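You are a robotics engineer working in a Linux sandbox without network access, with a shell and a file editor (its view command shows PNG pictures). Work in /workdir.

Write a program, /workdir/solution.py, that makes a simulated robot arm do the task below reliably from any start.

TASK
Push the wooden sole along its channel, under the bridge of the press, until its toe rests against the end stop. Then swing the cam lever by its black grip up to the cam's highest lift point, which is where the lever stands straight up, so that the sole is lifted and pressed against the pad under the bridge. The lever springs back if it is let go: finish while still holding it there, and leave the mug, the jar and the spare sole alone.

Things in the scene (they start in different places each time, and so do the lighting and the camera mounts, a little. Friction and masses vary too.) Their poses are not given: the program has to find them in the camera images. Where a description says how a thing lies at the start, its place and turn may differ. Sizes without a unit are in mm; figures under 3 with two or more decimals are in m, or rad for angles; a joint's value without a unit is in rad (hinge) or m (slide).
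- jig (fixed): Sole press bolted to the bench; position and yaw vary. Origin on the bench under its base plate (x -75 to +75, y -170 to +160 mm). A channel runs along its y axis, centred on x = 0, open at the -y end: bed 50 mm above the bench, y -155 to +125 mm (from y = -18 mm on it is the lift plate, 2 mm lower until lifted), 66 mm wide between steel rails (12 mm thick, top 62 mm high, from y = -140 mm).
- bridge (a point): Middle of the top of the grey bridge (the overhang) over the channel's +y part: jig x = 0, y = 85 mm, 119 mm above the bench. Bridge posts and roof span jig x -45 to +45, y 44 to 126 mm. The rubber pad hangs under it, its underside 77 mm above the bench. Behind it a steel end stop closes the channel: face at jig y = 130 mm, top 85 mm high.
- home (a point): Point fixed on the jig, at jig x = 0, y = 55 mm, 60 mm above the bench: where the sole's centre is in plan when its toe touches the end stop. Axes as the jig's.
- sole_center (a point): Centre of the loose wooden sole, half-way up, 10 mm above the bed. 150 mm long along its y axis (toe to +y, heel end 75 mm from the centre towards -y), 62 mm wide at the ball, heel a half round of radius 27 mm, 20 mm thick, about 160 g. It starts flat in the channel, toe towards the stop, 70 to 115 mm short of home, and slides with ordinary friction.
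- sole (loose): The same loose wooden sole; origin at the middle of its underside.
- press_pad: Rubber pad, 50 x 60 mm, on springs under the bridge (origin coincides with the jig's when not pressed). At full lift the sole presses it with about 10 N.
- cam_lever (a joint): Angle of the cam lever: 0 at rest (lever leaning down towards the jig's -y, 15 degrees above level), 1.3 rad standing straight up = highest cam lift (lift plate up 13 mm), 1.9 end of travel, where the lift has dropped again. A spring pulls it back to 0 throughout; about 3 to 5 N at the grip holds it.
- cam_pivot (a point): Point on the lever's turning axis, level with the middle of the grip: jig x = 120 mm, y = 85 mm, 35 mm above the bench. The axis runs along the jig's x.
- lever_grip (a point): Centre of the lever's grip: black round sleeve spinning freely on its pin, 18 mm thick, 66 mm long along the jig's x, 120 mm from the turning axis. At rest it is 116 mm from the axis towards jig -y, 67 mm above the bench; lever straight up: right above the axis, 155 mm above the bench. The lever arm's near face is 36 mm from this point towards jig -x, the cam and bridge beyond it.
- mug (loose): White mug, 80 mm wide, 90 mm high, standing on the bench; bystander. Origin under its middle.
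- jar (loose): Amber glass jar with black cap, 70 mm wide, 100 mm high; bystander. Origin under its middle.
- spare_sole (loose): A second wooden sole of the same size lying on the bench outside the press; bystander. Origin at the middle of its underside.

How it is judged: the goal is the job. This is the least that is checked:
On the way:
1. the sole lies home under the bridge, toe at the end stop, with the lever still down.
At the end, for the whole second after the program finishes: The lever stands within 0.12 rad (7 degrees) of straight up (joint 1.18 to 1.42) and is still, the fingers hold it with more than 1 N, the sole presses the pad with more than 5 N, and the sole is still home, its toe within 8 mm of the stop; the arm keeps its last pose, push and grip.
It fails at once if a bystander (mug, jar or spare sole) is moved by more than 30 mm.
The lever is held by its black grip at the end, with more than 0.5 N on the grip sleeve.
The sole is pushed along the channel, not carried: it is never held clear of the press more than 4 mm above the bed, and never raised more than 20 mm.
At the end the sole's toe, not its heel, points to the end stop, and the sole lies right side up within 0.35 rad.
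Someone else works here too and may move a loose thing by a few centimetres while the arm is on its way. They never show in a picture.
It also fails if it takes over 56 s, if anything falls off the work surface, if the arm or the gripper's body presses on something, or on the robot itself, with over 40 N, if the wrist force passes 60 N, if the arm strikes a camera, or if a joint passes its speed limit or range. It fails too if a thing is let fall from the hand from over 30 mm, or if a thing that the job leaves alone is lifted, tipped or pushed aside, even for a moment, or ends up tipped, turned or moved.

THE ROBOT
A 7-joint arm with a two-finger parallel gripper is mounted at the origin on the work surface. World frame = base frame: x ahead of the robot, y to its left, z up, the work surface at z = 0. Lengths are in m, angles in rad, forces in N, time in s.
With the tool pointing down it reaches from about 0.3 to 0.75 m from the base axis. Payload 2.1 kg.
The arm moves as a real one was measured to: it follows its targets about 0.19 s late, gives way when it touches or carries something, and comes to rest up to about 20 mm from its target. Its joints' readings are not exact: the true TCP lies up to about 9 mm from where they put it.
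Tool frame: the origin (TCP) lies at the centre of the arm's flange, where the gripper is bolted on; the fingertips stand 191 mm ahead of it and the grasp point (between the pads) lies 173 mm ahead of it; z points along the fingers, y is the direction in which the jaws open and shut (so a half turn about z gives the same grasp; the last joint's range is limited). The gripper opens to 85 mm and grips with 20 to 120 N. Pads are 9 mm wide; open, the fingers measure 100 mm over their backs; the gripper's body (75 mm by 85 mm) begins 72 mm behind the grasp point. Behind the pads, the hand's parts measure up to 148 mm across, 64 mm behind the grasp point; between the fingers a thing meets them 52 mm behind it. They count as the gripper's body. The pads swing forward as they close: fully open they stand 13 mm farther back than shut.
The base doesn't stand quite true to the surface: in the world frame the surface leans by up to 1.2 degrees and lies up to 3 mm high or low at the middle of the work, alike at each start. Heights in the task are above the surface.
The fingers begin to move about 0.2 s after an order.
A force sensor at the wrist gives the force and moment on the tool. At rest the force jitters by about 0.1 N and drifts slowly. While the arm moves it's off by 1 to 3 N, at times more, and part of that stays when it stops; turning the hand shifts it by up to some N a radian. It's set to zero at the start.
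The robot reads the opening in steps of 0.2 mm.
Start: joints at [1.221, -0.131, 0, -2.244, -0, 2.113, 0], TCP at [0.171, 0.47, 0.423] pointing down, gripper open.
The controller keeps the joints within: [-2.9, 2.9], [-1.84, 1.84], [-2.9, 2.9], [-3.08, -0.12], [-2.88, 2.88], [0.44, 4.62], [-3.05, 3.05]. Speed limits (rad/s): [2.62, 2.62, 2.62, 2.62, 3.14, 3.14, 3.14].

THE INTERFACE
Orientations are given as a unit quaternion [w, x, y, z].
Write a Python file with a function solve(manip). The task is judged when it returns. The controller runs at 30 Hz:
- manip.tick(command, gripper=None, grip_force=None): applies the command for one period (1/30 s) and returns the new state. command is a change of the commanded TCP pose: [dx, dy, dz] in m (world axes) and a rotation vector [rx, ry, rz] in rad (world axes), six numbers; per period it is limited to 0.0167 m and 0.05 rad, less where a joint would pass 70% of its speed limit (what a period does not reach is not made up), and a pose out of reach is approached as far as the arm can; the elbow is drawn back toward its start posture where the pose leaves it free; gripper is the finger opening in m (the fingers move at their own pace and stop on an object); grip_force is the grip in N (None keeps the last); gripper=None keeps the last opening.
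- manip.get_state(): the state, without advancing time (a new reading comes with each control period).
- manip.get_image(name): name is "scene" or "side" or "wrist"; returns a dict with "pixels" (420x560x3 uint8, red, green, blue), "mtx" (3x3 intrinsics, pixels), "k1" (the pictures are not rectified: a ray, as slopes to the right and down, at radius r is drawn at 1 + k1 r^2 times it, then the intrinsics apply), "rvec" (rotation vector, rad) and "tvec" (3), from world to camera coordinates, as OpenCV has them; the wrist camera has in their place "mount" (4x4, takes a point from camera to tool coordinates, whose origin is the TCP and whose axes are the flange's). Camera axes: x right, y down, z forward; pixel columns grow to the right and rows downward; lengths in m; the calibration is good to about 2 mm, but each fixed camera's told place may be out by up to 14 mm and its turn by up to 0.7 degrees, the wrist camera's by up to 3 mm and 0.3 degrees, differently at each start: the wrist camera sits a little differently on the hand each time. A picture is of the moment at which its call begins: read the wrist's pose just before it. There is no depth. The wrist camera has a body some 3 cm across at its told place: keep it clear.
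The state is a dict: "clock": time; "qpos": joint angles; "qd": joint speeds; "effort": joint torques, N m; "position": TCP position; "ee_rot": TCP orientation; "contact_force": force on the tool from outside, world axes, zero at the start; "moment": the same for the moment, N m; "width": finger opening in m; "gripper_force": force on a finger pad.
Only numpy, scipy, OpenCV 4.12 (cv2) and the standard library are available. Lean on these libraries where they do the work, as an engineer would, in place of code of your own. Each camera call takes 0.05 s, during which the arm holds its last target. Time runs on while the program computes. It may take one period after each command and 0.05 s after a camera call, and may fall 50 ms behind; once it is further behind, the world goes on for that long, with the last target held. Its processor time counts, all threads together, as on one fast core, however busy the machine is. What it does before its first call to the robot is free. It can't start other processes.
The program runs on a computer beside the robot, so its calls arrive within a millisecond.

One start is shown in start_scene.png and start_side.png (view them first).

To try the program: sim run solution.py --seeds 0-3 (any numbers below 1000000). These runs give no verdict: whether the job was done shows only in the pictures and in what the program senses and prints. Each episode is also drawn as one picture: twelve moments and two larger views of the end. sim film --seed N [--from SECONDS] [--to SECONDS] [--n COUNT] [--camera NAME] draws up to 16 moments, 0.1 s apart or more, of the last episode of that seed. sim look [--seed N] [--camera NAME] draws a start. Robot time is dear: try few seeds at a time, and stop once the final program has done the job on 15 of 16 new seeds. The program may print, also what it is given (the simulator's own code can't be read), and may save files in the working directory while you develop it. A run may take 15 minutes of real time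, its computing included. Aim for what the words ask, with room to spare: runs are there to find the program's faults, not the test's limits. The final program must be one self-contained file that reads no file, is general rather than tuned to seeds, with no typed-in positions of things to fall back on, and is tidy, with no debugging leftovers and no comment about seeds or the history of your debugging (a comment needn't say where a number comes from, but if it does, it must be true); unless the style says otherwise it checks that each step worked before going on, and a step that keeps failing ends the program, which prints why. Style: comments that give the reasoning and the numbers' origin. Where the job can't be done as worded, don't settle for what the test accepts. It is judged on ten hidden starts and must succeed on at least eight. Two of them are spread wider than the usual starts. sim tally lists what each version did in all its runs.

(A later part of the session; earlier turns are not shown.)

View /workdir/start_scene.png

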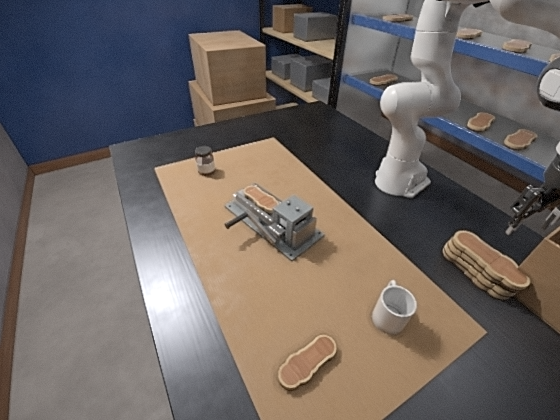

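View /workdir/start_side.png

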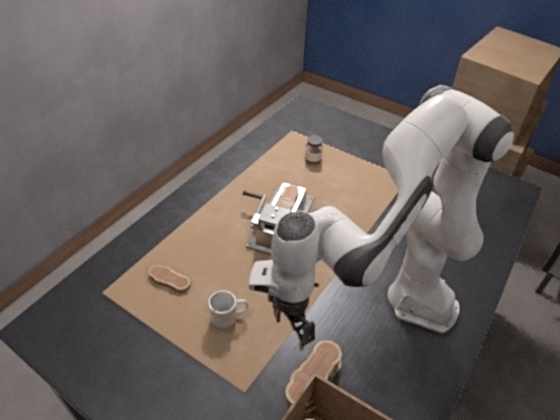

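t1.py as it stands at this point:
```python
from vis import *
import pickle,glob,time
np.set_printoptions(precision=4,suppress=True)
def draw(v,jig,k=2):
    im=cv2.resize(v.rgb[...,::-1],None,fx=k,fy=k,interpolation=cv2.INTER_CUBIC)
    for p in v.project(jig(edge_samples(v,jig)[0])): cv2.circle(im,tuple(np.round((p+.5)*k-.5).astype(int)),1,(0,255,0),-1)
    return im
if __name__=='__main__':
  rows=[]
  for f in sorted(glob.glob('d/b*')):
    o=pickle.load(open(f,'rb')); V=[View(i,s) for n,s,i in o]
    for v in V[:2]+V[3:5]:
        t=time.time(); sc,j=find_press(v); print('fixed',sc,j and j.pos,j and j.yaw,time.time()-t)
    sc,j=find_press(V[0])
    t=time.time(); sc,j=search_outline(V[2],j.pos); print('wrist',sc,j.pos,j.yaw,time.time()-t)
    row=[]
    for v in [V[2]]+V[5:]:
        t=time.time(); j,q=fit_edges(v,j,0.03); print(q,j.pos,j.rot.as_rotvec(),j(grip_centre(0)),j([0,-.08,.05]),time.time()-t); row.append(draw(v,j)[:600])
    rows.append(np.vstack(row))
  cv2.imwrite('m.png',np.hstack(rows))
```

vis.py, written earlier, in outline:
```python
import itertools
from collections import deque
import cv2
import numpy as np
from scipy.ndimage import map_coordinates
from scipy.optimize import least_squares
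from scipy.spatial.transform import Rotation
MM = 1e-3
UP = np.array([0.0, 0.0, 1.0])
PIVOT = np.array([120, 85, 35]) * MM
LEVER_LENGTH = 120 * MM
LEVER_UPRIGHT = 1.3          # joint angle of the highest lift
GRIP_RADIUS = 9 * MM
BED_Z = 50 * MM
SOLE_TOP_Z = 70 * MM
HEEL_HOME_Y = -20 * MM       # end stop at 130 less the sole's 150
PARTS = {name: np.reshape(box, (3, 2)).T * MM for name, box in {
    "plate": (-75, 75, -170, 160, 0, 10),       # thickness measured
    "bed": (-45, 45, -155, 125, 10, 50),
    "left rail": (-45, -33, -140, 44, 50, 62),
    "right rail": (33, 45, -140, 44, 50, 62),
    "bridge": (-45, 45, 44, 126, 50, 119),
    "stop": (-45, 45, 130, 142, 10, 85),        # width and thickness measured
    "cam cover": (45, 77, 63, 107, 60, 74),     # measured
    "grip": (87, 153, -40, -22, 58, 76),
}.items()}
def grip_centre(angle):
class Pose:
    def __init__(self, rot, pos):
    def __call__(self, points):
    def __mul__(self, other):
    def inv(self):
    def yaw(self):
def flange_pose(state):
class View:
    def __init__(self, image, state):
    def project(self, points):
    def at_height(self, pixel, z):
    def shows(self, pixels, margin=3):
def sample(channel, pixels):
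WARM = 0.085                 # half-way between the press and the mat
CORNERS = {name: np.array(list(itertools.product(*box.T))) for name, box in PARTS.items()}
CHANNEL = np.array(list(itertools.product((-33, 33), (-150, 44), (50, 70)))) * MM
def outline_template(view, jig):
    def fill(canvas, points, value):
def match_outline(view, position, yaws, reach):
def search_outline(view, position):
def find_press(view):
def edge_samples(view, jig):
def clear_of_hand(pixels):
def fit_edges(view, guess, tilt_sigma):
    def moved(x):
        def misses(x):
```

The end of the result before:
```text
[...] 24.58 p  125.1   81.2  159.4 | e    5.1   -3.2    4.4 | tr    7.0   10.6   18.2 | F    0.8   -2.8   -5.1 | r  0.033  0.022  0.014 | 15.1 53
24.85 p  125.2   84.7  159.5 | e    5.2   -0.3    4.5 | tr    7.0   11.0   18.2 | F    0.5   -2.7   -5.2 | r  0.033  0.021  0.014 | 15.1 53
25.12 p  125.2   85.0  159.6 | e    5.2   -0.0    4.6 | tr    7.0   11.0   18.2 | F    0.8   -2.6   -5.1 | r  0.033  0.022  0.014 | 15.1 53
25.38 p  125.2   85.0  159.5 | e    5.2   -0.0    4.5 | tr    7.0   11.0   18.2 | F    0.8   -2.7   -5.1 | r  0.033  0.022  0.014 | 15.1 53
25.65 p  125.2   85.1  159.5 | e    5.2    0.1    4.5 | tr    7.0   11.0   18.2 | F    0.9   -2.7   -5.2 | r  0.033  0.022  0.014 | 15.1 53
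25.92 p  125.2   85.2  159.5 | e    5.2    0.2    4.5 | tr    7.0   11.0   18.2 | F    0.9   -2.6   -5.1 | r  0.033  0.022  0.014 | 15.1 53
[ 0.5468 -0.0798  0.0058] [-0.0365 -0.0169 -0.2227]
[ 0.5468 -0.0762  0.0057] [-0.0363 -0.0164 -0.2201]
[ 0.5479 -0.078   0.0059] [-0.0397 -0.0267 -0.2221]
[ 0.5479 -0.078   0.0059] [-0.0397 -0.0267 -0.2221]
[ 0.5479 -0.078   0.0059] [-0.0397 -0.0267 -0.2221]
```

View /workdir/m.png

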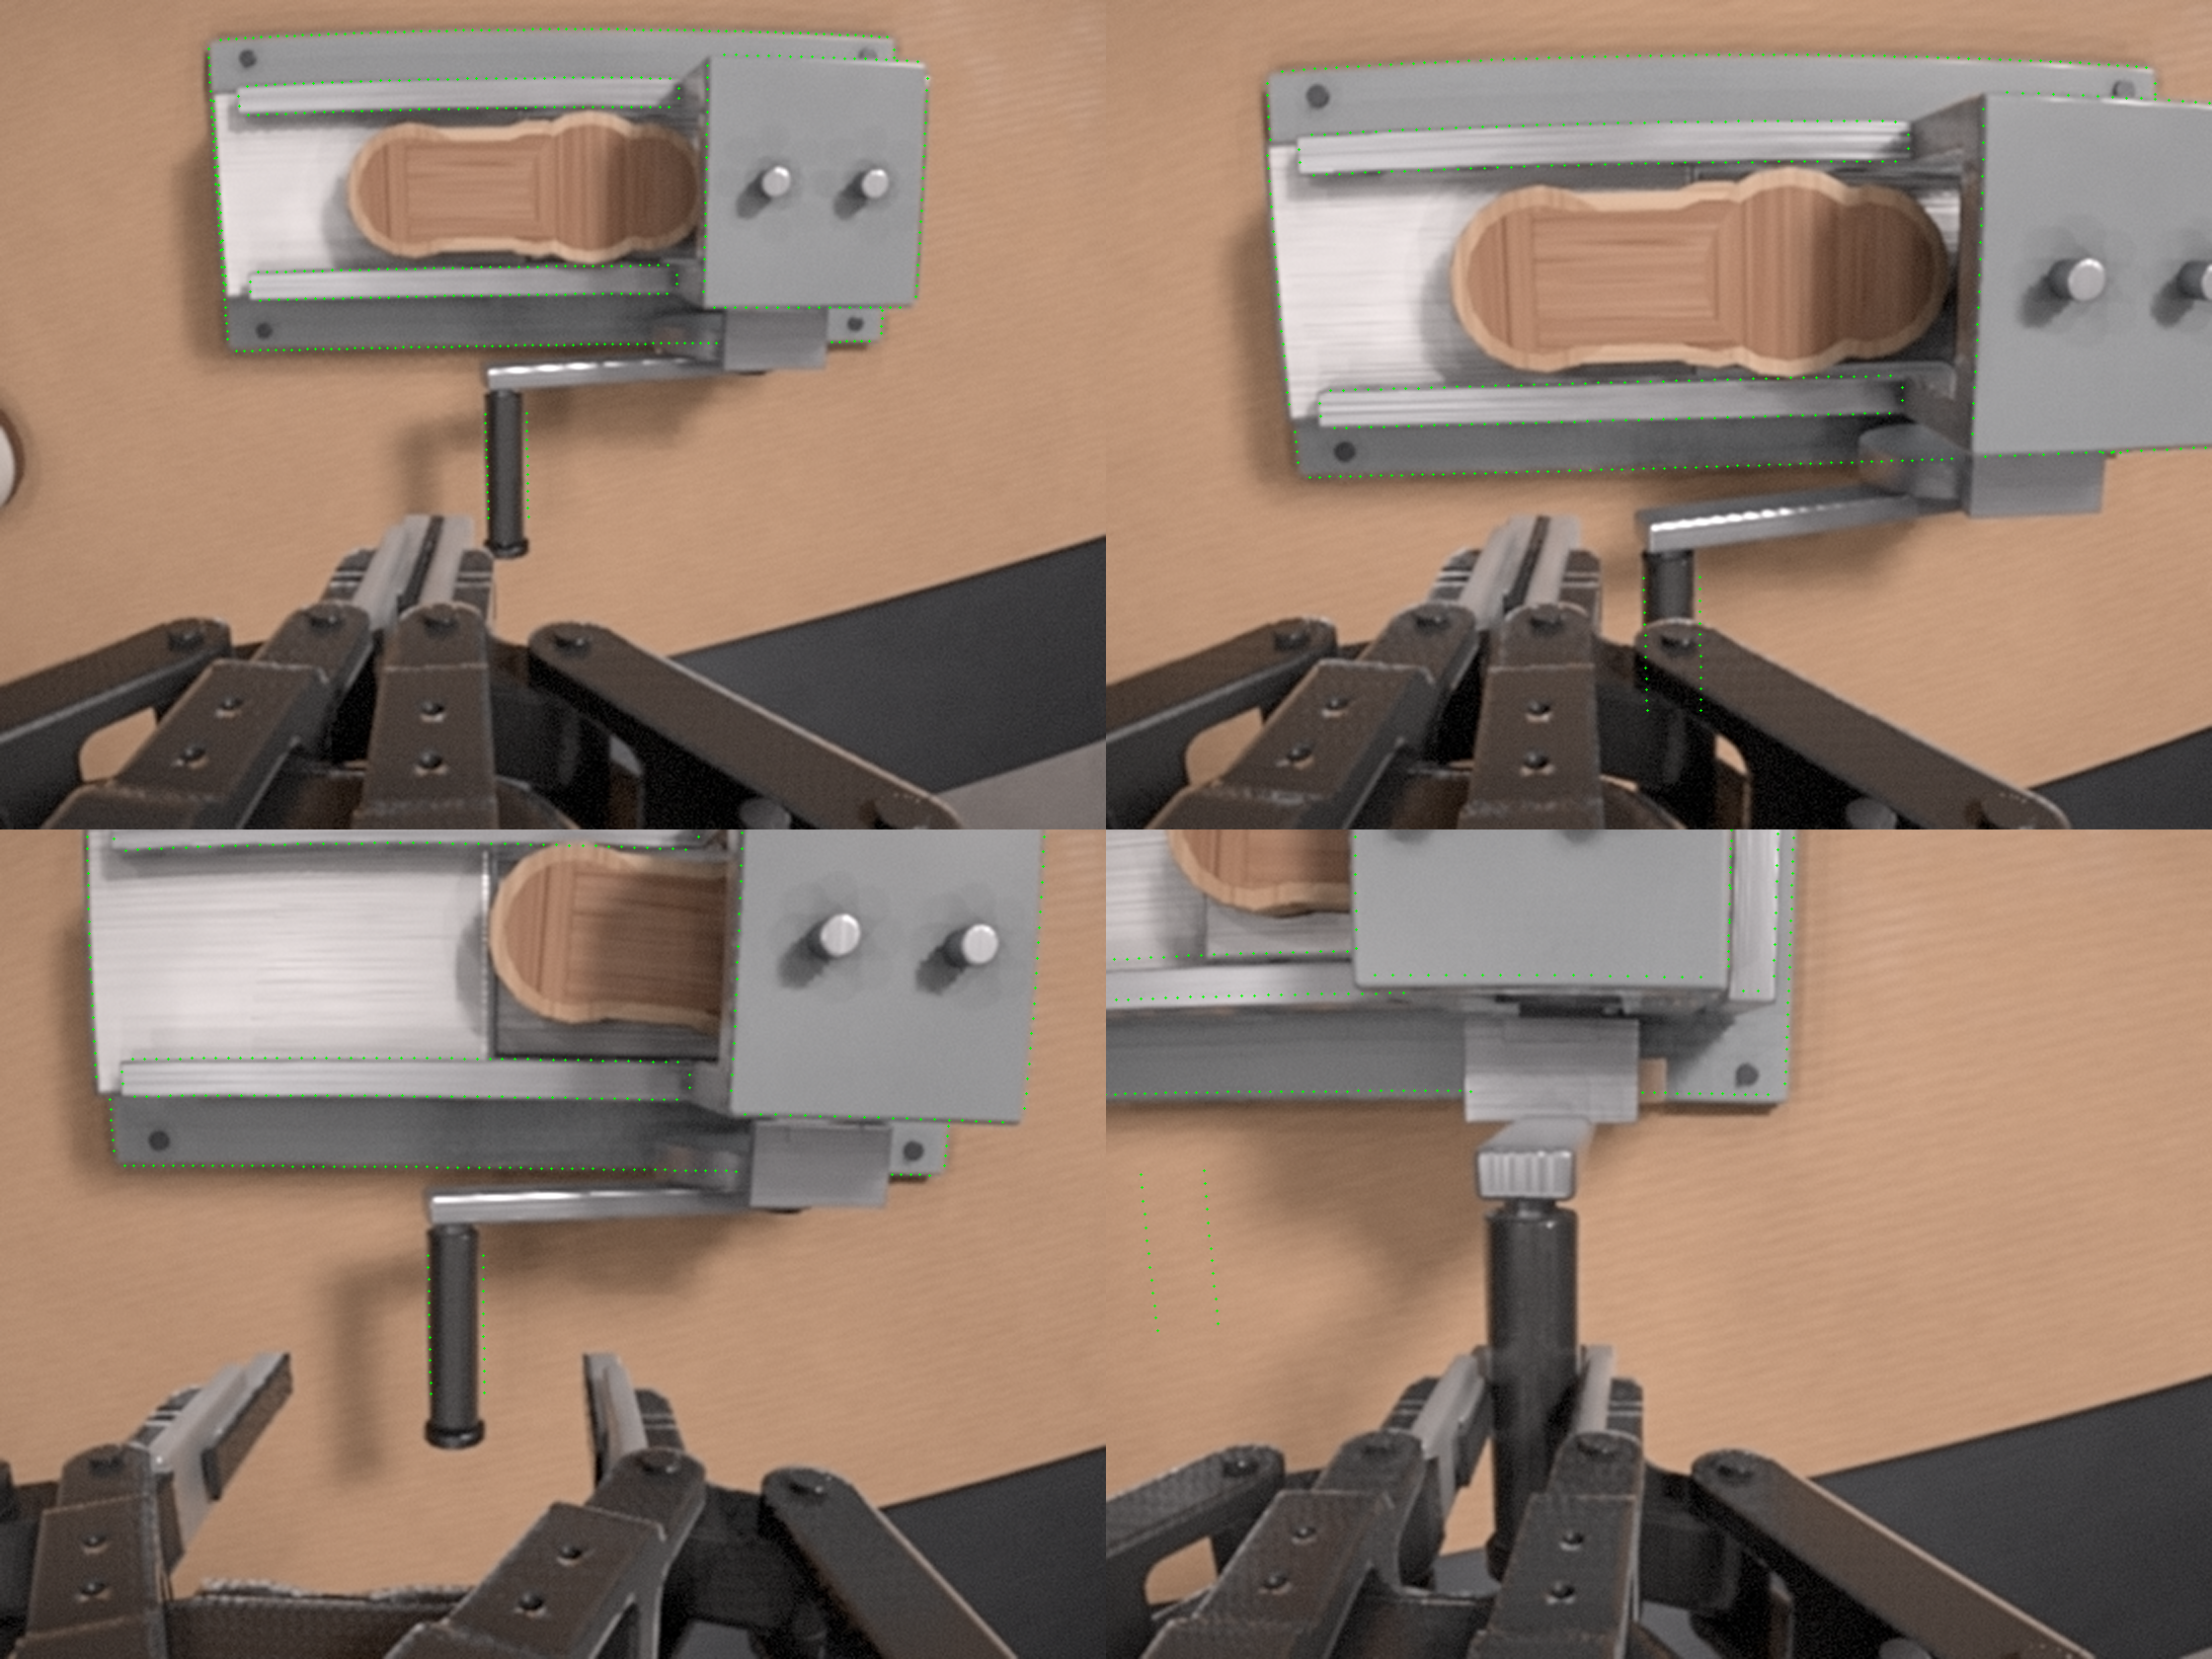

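```bash
cd /workdir; cat > ba.py <<'E'
from t1 import *
import vis,copy
def views(files):
  out=[]
  for k,f in enumerate(files):
    o=pickle.load(open(f,'rb'))
    if 'r' in f.split('/')[1][0]: o=o[1][:-3]
    V=[View(i,s) for n,s,i in o]; sc,j=find_press(V[0]); W=[v for v,x in zip(V,o) if x[0]=='wrist']
    j=search_outline(W[0],j.pos)[1]
    for v in W[:3]:
        j,q=fit_edges(v,j,.03); out.append((k,v,j))
  return out
def corr(v,jig,span=4):
    points, directions = edge_samples(v, jig)
    pixels = v.project(jig(points)); tangent = v.project(jig(points + MM * directions)) - pixels
    normal = tangent[:, ::-1] * [1, -1] / np.linalg.norm(tangent, axis=1, keepdims=True)
    keep = v.shows(pixels, span + 1) & clear_of_hand(pixels)
    points, pixels, normal,directions = points[keep], pixels[keep], normal[keep],directions[keep]
    steps = np.arange(-span, span + 0.01, 0.1); line = pixels[:, None] + steps[:, None] * normal[:, None]; across = 0.75 * normal[:, None]
    change = [sample(c, line + across) - sample(c, line - across) for c in (v.light, v.warmth)]
    st = np.hypot(change[0], 6 * change[1]); peak=st.argmax(1); rows=np.arange(len(peak))
    f=(st[rows,peak]>.06)&(peak>0)&(peak<len(steps)-1)
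    return points[f],normal[f],line[rows,peak][f]
if __name__=='__main__':
  D=views(sorted(glob.glob('d/b*'))+sorted(glob.glob('d/r*')))
  for name,mask in [('none',[]),('f',[0]),('k1',[3]),('c',[1,2]),('aspect',[4]),('all',[0,1,2,3])]:
    print(name)
    for k in sorted({d[0] for d in D}):
      L=[(copy.copy(v),j,corr(v,j)) for kk,v,j in D if kk==k]; m0=L[0][0].mtx.copy(); k0=L[0][0].k1
      def res(x):
        u=np.zeros(5); u[mask]=x[18:]; r=[]
        for i,(v,j,(P,N,T)) in enumerate(L):
            v.mtx=m0.copy(); v.mtx[0,0]*=1+u[0]; v.mtx[1,1]*=1+u[0]+u[4]; v.mtx[:2,2]+=u[1:3]; v.k1=k0+u[3]
            J=j*Pose(Rotation.from_rotvec(x[6*i+3:6*i+6]),x[6*i:6*i+3]); r.append(((v.project(J(P))-T)*N).sum(1))
        return np.concatenate(r)
      s=least_squares(res,np.zeros(18+len(mask)),x_scale='jac',loss='cauchy',f_scale=.7)
      print(k,round(s.cost,1),s.x[18:],[ (L[i][1].rot*Rotation.from_rotvec(s.x[6*i+3:6*i+6])).as_rotvec()[:2] for i in range(3)])
  ims=[]
  for k,v,j in D[-3:]+D[:1]:
    im=cv2.resize(v.rgb[:300,:,::-1],None,fx=2,fy=2,interpolation=cv2.INTER_CUBIC); P,N,T=corr(v,j); p=v.project(j(P))
    for a,b in zip(p,T): cv2.line(im,tuple((a*2+.5).astype(int)),tuple((a*2+.5+(b-a)*16).astype(int)),(0,0,255))
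    ims.append(im)
  cv2.imwrite('m.png',np.vstack([np.hstack(ims[:2]),np.hstack(ims[2:4])]))
E
python3 ba.py
```

View /workdir/m.png

```text
none
0 147.9 [] [array([-0.0375, -0.0166]), array([-0.0371, -0.0183]), array([-0.0023, -0.0088])]
1 117.0 [] [array([-0.0277, -0.0219]), array([-0.0292, -0.0173]), array([-0.0339, -0.0148])]
2 170.9 [] [array([-0.0357, -0.0172]), array([-0.0359, -0.0174]), array([-0.0404, -0.0267])]
f
0 147.4 [-0.0052] [array([-0.0377, -0.0155]), array([-0.0371, -0.0171]), array([-0.0029, -0.0082])]
1 116.8 [-0.0036] [array([-0.0279, -0.0218]), array([-0.0294, -0.0173]), array([-0.0335, -0.0145])]
2 168.7 [0.0089] [array([-0.0368, -0.0194]), array([-0.038 , -0.0191]), array([-0.0408, -0.0272])]
k1
0 147.4 [-0.0049] [array([-0.0376, -0.0158]), array([-0.0372, -0.0169]), array([-0.0021, -0.0079])]
1 116.9 [-0.0017] [array([-0.0281, -0.0218]), array([-0.0295, -0.0173]), array([-0.0339, -0.0148])]
2 170.8 [0.0012] [array([-0.0358, -0.0174]), array([-0.0363, -0.0174]), array([-0.0405, -0.0268])]
c
0 144.8 [-4.6691 -2.4749] [array([-0.0305, -0.0226]), array([-0.03  , -0.0238]), array([ 0.0074, -0.0143])]
1 116.0 [-1.8148 -4.0947] [array([-0.0237, -0.0301]), array([-0.0254, -0.0262]), array([-0.0301, -0.0232])]
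2 168.9 [3.06   2.7686] [array([-0.0399, -0.0114]), array([-0.0409, -0.0111]), array([-0.0445, -0.0201])]
aspect
0 147.9 [-0.0001] [array([-0.0374, -0.0165]), array([-0.0371, -0.0183]), array([-0.0022, -0.0087])]
1 114.8 [-0.0028] [array([-0.0275, -0.0219]), array([-0.0307, -0.0168]), array([-0.0344, -0.0136])]
2 169.4 [0.0019] [array([-0.0364, -0.0181]), array([-0.0381, -0.0178]), array([-0.0404, -0.026 ])]
all
0 144.8 [ 0.0006 -5.1717 -2.4578  0.0018] [array([-0.0296, -0.0231]), array([-0.0291, -0.0244]), array([ 0.0085, -0.0147])]
1 116.0 [ 0.0003 -1.919  -4.1457  0.0002] [array([-0.0234, -0.0302]), array([-0.0251, -0.0263]), array([-0.0299, -0.0233])]
2 167.6 [ 0.0078  0.8818  3.4364 -0.    ] [array([-0.0373, -0.0124]), array([-0.0388, -0.0118]), array([-0.0412, -0.0197])]
```

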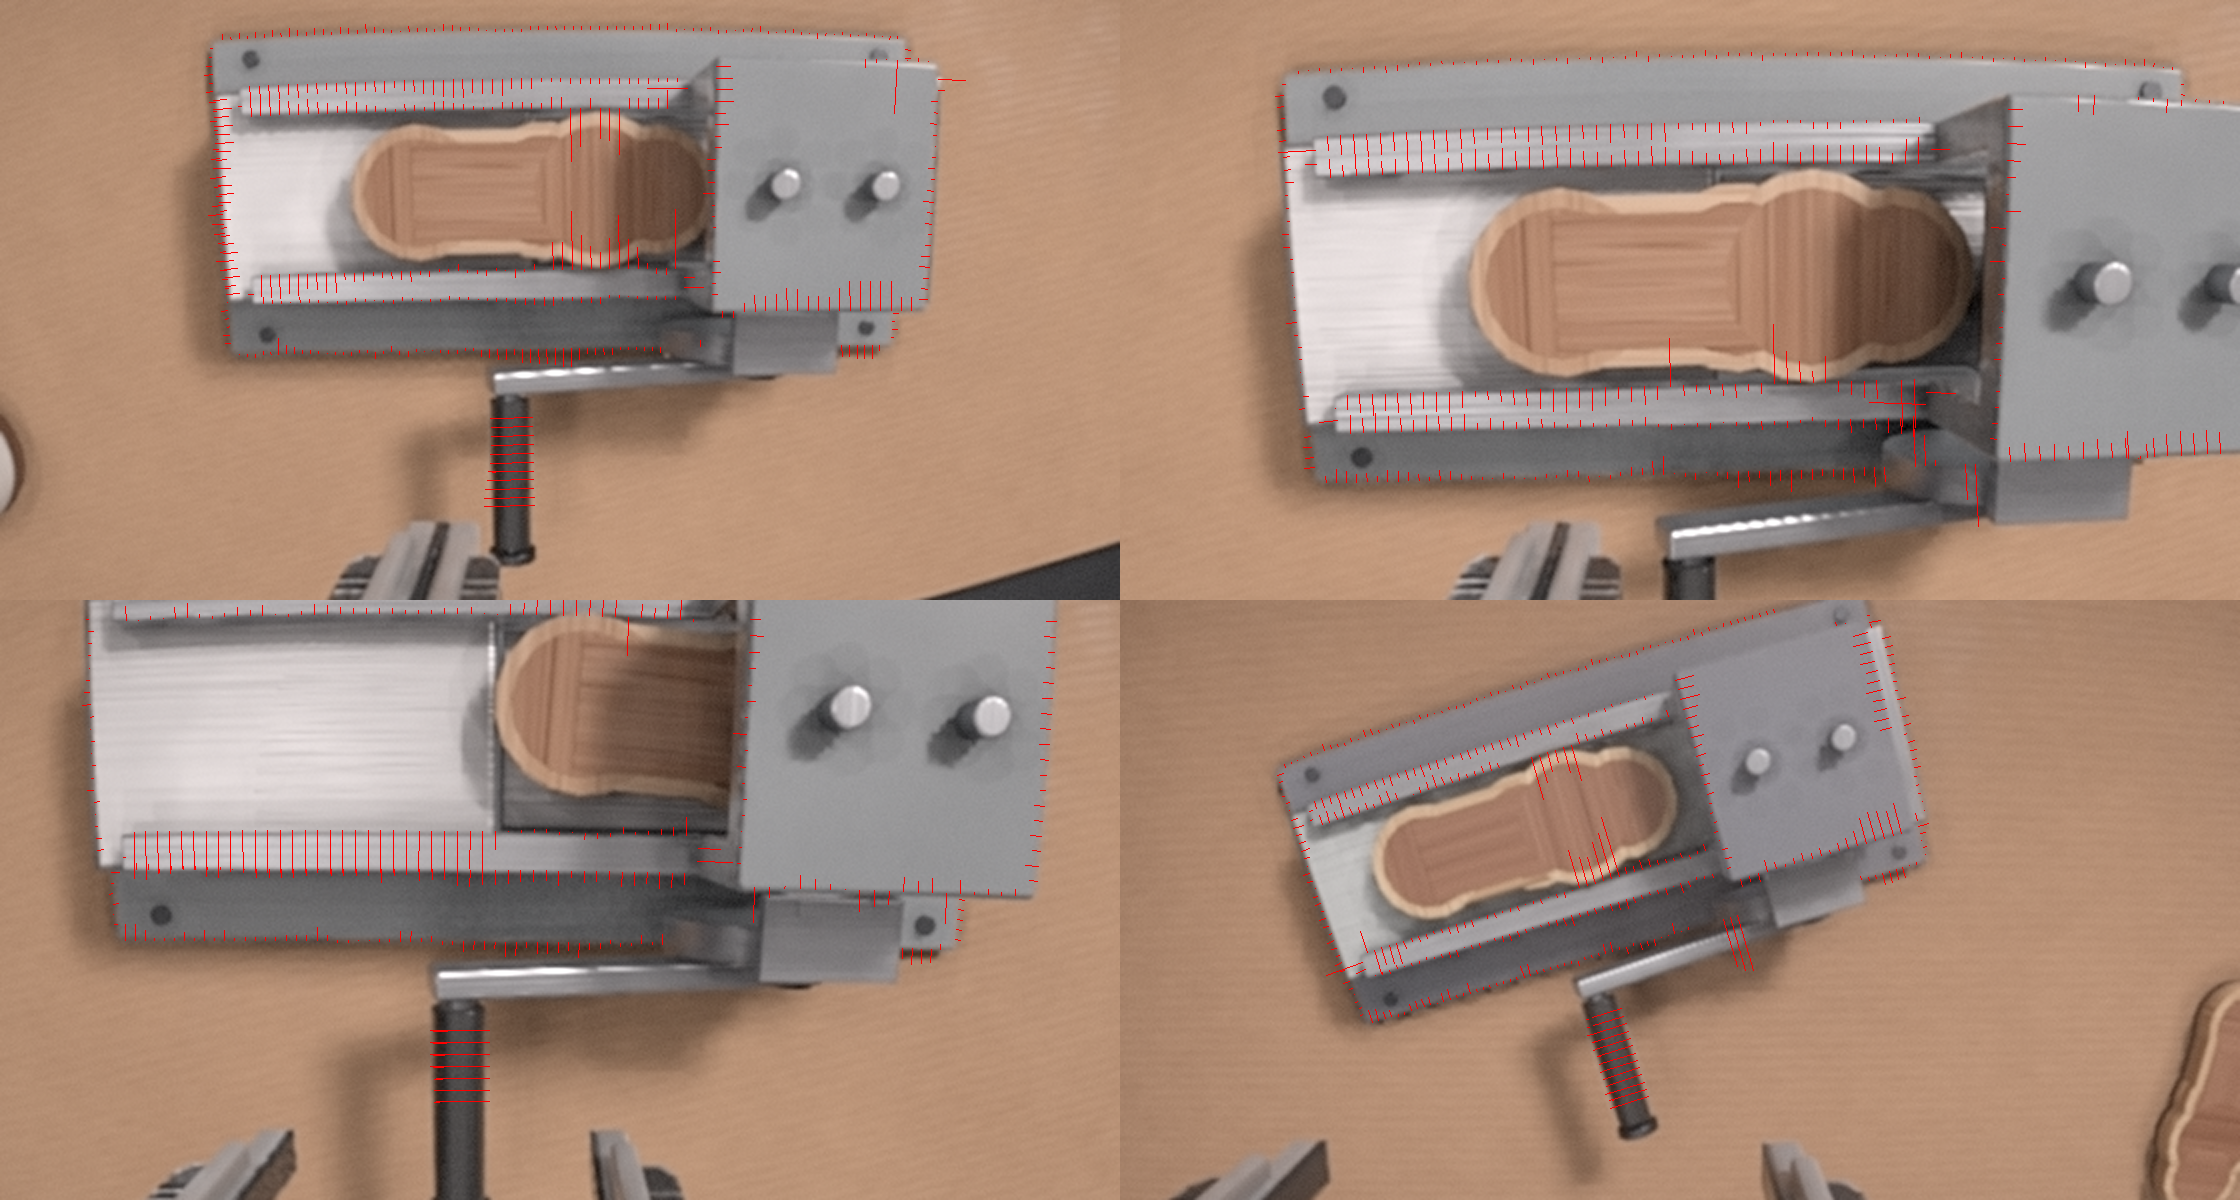

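```bash
cd /workdir; cat > ba2.py <<'E'
from ba import *
import ba
D=views(sorted(glob.glob('d/b*'))+sorted(glob.glob('d/r*')))
def corr(v,jig,span=3):
    points, directions = edge_samples(v, jig)
    pixels = v.project(jig(points)); tangent = v.project(jig(points + MM * directions)) - pixels
    normal = tangent[:, ::-1] * [1, -1] / np.linalg.norm(tangent, axis=1, keepdims=True)
    keep = v.shows(pixels, span + 1) & clear_of_hand(pixels)
    points, pixels, normal,directions = points[keep], pixels[keep], normal[keep],directions[keep]
    steps = np.arange(-span, span + 0.01, 0.1); line = pixels[:, None] + steps[:, None] * normal[:, None]; across = 0.75 * normal[:, None]
    L=np.exp(v.light); ch=[L,L*v.warmth]; mean=sample(L,line).mean(1,keepdims=True)
    change = [(sample(c, line + across) - sample(c, line - across))/mean for c in ch]
    st = np.hypot(change[0], 4 * change[1]); peak=st.argmax(1); rows=np.arange(len(peak))
    f=(st[rows,peak]>.05)&(peak>0)&(peak<len(steps)-1)
    return points[f],normal[f],line[rows,peak][f],directions[f]
L=[(k,v,j,corr(v,j)) for k,v,j in D]
names='plate_inset plate_dz rail_inset bridge_inset stop_inset grip_dy grip_inset'.split()
def deform(P,Dr,u):
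    Q=P.copy(); z=np.round(P[:,2]*1e3,3); inw=np.cross([0,0,1],Dr); u=u*1e-3
    grip=P[:,0]>.08
    for m,a in [(z<=10,0),(z==62,2),(z==119,3),(z==85,4)]: Q[m&~grip]+=inw[m&~grip]*u[a]
    Q[z==10,2]+=u[1]; Q[grip,1]+=u[5]-np.sign(P[grip,1]+.0306)*u[6]
    return Q
n=len(L)
for mask in ([],[0,2,3],list(range(7))):
  def res(x):
    u=np.zeros(7); u[mask]=x[6*n:]; r=[]
    for i,(k,v,j,(P,N,T,Dr)) in enumerate(L):
        J=j*Pose(Rotation.from_rotvec(x[6*i+3:6*i+6]),x[6*i:6*i+3]); r.append(((v.project(J(deform(P,Dr,u)))-T)*N).sum(1))
    return np.concatenate(r)
  s=least_squares(res,np.zeros(6*n+len(mask)),x_scale='jac',loss='cauchy',f_scale=.5)
  print(s.cost,dict(zip([names[m] for m in mask],s.x[6*n:].round(2).tolist())))
  for i,(k,v,j,_) in enumerate(L):
    J=j*Pose(Rotation.from_rotvec(s.x[6*i+3:6*i+6]),s.x[6*i:6*i+3]); print(k,J.pos,J.rot.as_rotvec(),J([0,-.08,.05]),J(grip_centre(1.3))-J(grip_centre(0)))
E
python3 ba2.py
```

```text
344.42996176728025 {}
0 [ 0.4603 -0.0126  0.0027] [-0.0384 -0.0189  0.2878] [ 0.4817 -0.0875  0.0559] [-0.0349  0.1139  0.0831]
0 [ 0.4594 -0.0107  0.0027] [-0.039  -0.0175  0.2908] [ 0.4812 -0.0855  0.0559] [-0.0351  0.1138  0.0831]
0 [ 0.4559 -0.0084  0.006 ] [ 0.0026 -0.0059  0.2938] [ 0.4788 -0.0851  0.0559] [-0.034   0.1104  0.0881]
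1 [ 0.5525 -0.0785  0.0074] [-0.0315 -0.0256 -0.2251] [ 0.5335 -0.1548  0.0596] [0.0239 0.1157 0.0845]
1 [ 0.5518 -0.0761  0.0068] [-0.0303 -0.0159 -0.2215] [ 0.5336 -0.1526  0.059 ] [0.0243 0.1155 0.0846]
1 [ 0.5491 -0.0748  0.0061] [-0.0365 -0.0166 -0.22  ] [ 0.531  -0.1509  0.0588] [0.0242 0.1161 0.0839]
2 [ 0.547  -0.0794  0.0057] [-0.0363 -0.0187 -0.2247] [ 0.5284 -0.1554  0.0583] [0.0245 0.116  0.0839]
2 [ 0.547  -0.076   0.0052] [-0.0372 -0.0153 -0.2208] [ 0.5289 -0.1521  0.058 ] [0.0244 0.1161 0.0838]
2 [ 0.5476 -0.0777  0.0055] [-0.0399 -0.0193 -0.2251] [ 0.529  -0.1536  0.0584] [0.0246 0.1163 0.0835]
242.4229565596729 {'plate_inset': 0.44, 'rail_inset': 0.49, 'bridge_inset': 0.49}
0 [ 0.4601 -0.0127  0.0042] [-0.0352 -0.0162  0.2878] [ 0.4818 -0.0877  0.0571] [-0.0346  0.1136  0.0836]
0 [ 0.4594 -0.0108  0.0043] [-0.0351 -0.0137  0.2912] [ 0.4814 -0.0858  0.0572] [-0.0348  0.1136  0.0836]
0 [ 0.4562 -0.0083  0.0062] [-0.0038 -0.0061  0.291 ] [ 0.4788 -0.0848  0.0565] [-0.0338  0.111   0.0874]
1 [ 0.5521 -0.0781  0.0091] [-0.0277 -0.0264 -0.2247] [ 0.5331 -0.1545  0.061 ] [0.0238 0.1154 0.085 ]
1 [ 0.5512 -0.076   0.0094] [-0.0301 -0.0184 -0.2221] [ 0.5328 -0.1525  0.0616] [0.0242 0.1155 0.0846]
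1 [ 0.5488 -0.0747  0.0068] [-0.0324 -0.017  -0.2196] [ 0.5307 -0.151   0.0592] [0.024  0.1158 0.0843]
2 [ 0.5471 -0.079   0.0075] [-0.0267 -0.0179 -0.2243] [ 0.5285 -0.1555  0.0594] [0.0244 0.1152 0.085 ]
2 [ 0.5469 -0.0757  0.0067] [-0.0271 -0.0177 -0.2211] [ 0.5286 -0.1523  0.0587] [0.0241 0.1153 0.085 ]
2 [ 0.5479 -0.0776  0.0063] [-0.0332 -0.0187 -0.2239] [ 0.5294 -0.1538  0.0587] [0.0244 0.1158 0.0843]
227.6696756476998 {'plate_inset': 0.46, 'plate_dz': 0.2, 'rail_inset': 0.49, 'bridge_inset': 0.44, 'stop_inset': 0.1, 'grip_dy': -1.16, 'grip_inset': 0.87}
0 [ 0.4601 -0.0126  0.004 ] [-0.0357 -0.0161  0.2883] [ 0.4817 -0.0876  0.0569] [-0.0347  0.1137  0.0835]
0 [ 0.4594 -0.0108  0.0041] [-0.0354 -0.0137  0.2914] [ 0.4814 -0.0857  0.057 ] [-0.0348  0.1136  0.0836]
0 [ 0.4562 -0.0083  0.0061] [-0.0048 -0.0064  0.2917] [ 0.4788 -0.0847  0.0566] [-0.0339  0.1111  0.0872]
1 [ 0.5521 -0.0781  0.009 ] [-0.0278 -0.026  -0.2247] [ 0.5331 -0.1545  0.061 ] [0.0238 0.1154 0.085 ]
1 [ 0.5512 -0.0761  0.0093] [-0.0303 -0.0178 -0.2221] [ 0.5328 -0.1525  0.0616] [0.0242 0.1156 0.0846]
1 [ 0.5487 -0.0747  0.0067] [-0.0328 -0.0166 -0.2196] [ 0.5307 -0.151   0.0592] [0.0241 0.1158 0.0843]
2 [ 0.5471 -0.079   0.0073] [-0.0277 -0.0177 -0.2241] [ 0.5286 -0.1555  0.0593] [0.0245 0.1153 0.0849]
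2 [ 0.5469 -0.0757  0.0067] [-0.0278 -0.0174 -0.2211] [ 0.5287 -0.1523  0.0587] [0.0241 0.1154 0.0849]
2 [ 0.5479 -0.0777  0.0062] [-0.034  -0.0188 -0.2238] [ 0.5294 -0.1538  0.0587] [0.0244 0.1158 0.0842]
```

```bash
cd /workdir; for s in $(seq 100 123); do sim look --seed $s; done | awk '{print $2}' > looks.txt; python3 -c "
import cv2,numpy as np
T=[]
for f in open('looks.txt').read().split():
    im=cv2.imread(f); g=cv2.GaussianBlur(im.astype(np.float32),(0,0),.8); w=(g[...,2]-g[...,0])/(g.sum(2)+15)
    print(np.round(np.percentile(w[140:330,230:360],[3,10,30,60,90]),3))
    o=im.copy(); o[w<.085]=(o[w<.085]*.6+np.array([100,0,0])).astype(np.uint8); T.append(o[100:400,130:490])
cv2.imwrite('m.png',np.vstack([np.hstack(T[i:i+6]) for i in range(0,24,6)]))"
```

View /workdir/m.png

```text
[-0.03  -0.02   0.099  0.133  0.142]
[-0.015 -0.011  0.029  0.116  0.133]
[-0.024 -0.014  0.103  0.139  0.146]
[-0.023 -0.006  0.141  0.146  0.148]
[-0.029 -0.007  0.093  0.121  0.13 ]
[-0.02  -0.006  0.109  0.141  0.143]
[-0.021 -0.003  0.141  0.143  0.147]
[-0.022 -0.015  0.103  0.138  0.142]
[-0.032 -0.019  0.086  0.134  0.139]
[-0.013 -0.008  0.07   0.132  0.14 ]
[-0.019 -0.009  0.104  0.136  0.142]
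[-0.015 -0.01   0.086  0.129  0.143]
[-0.019 -0.004  0.125  0.135  0.14 ]
[-0.023 -0.019  0.095  0.145  0.147]
[-0.035 -0.007  0.117  0.135  0.138]
[-0.01  -0.001  0.098  0.132  0.134]
[-0.021 -0.012  0.096  0.142  0.148]
[-0.003  0.011  0.121  0.137  0.142]
[-0.008  0.004  0.113  0.139  0.145]
[-0.012 -0.007  0.1    0.127  0.135]
[-0.014 -0.008  0.105  0.131  0.139]
[-0.029 -0.012  0.108  0.143  0.147]
[-0.031 -0.021  0.112  0.142  0.146]
[-0.03  -0.015  0.122  0.146  0.149]
```

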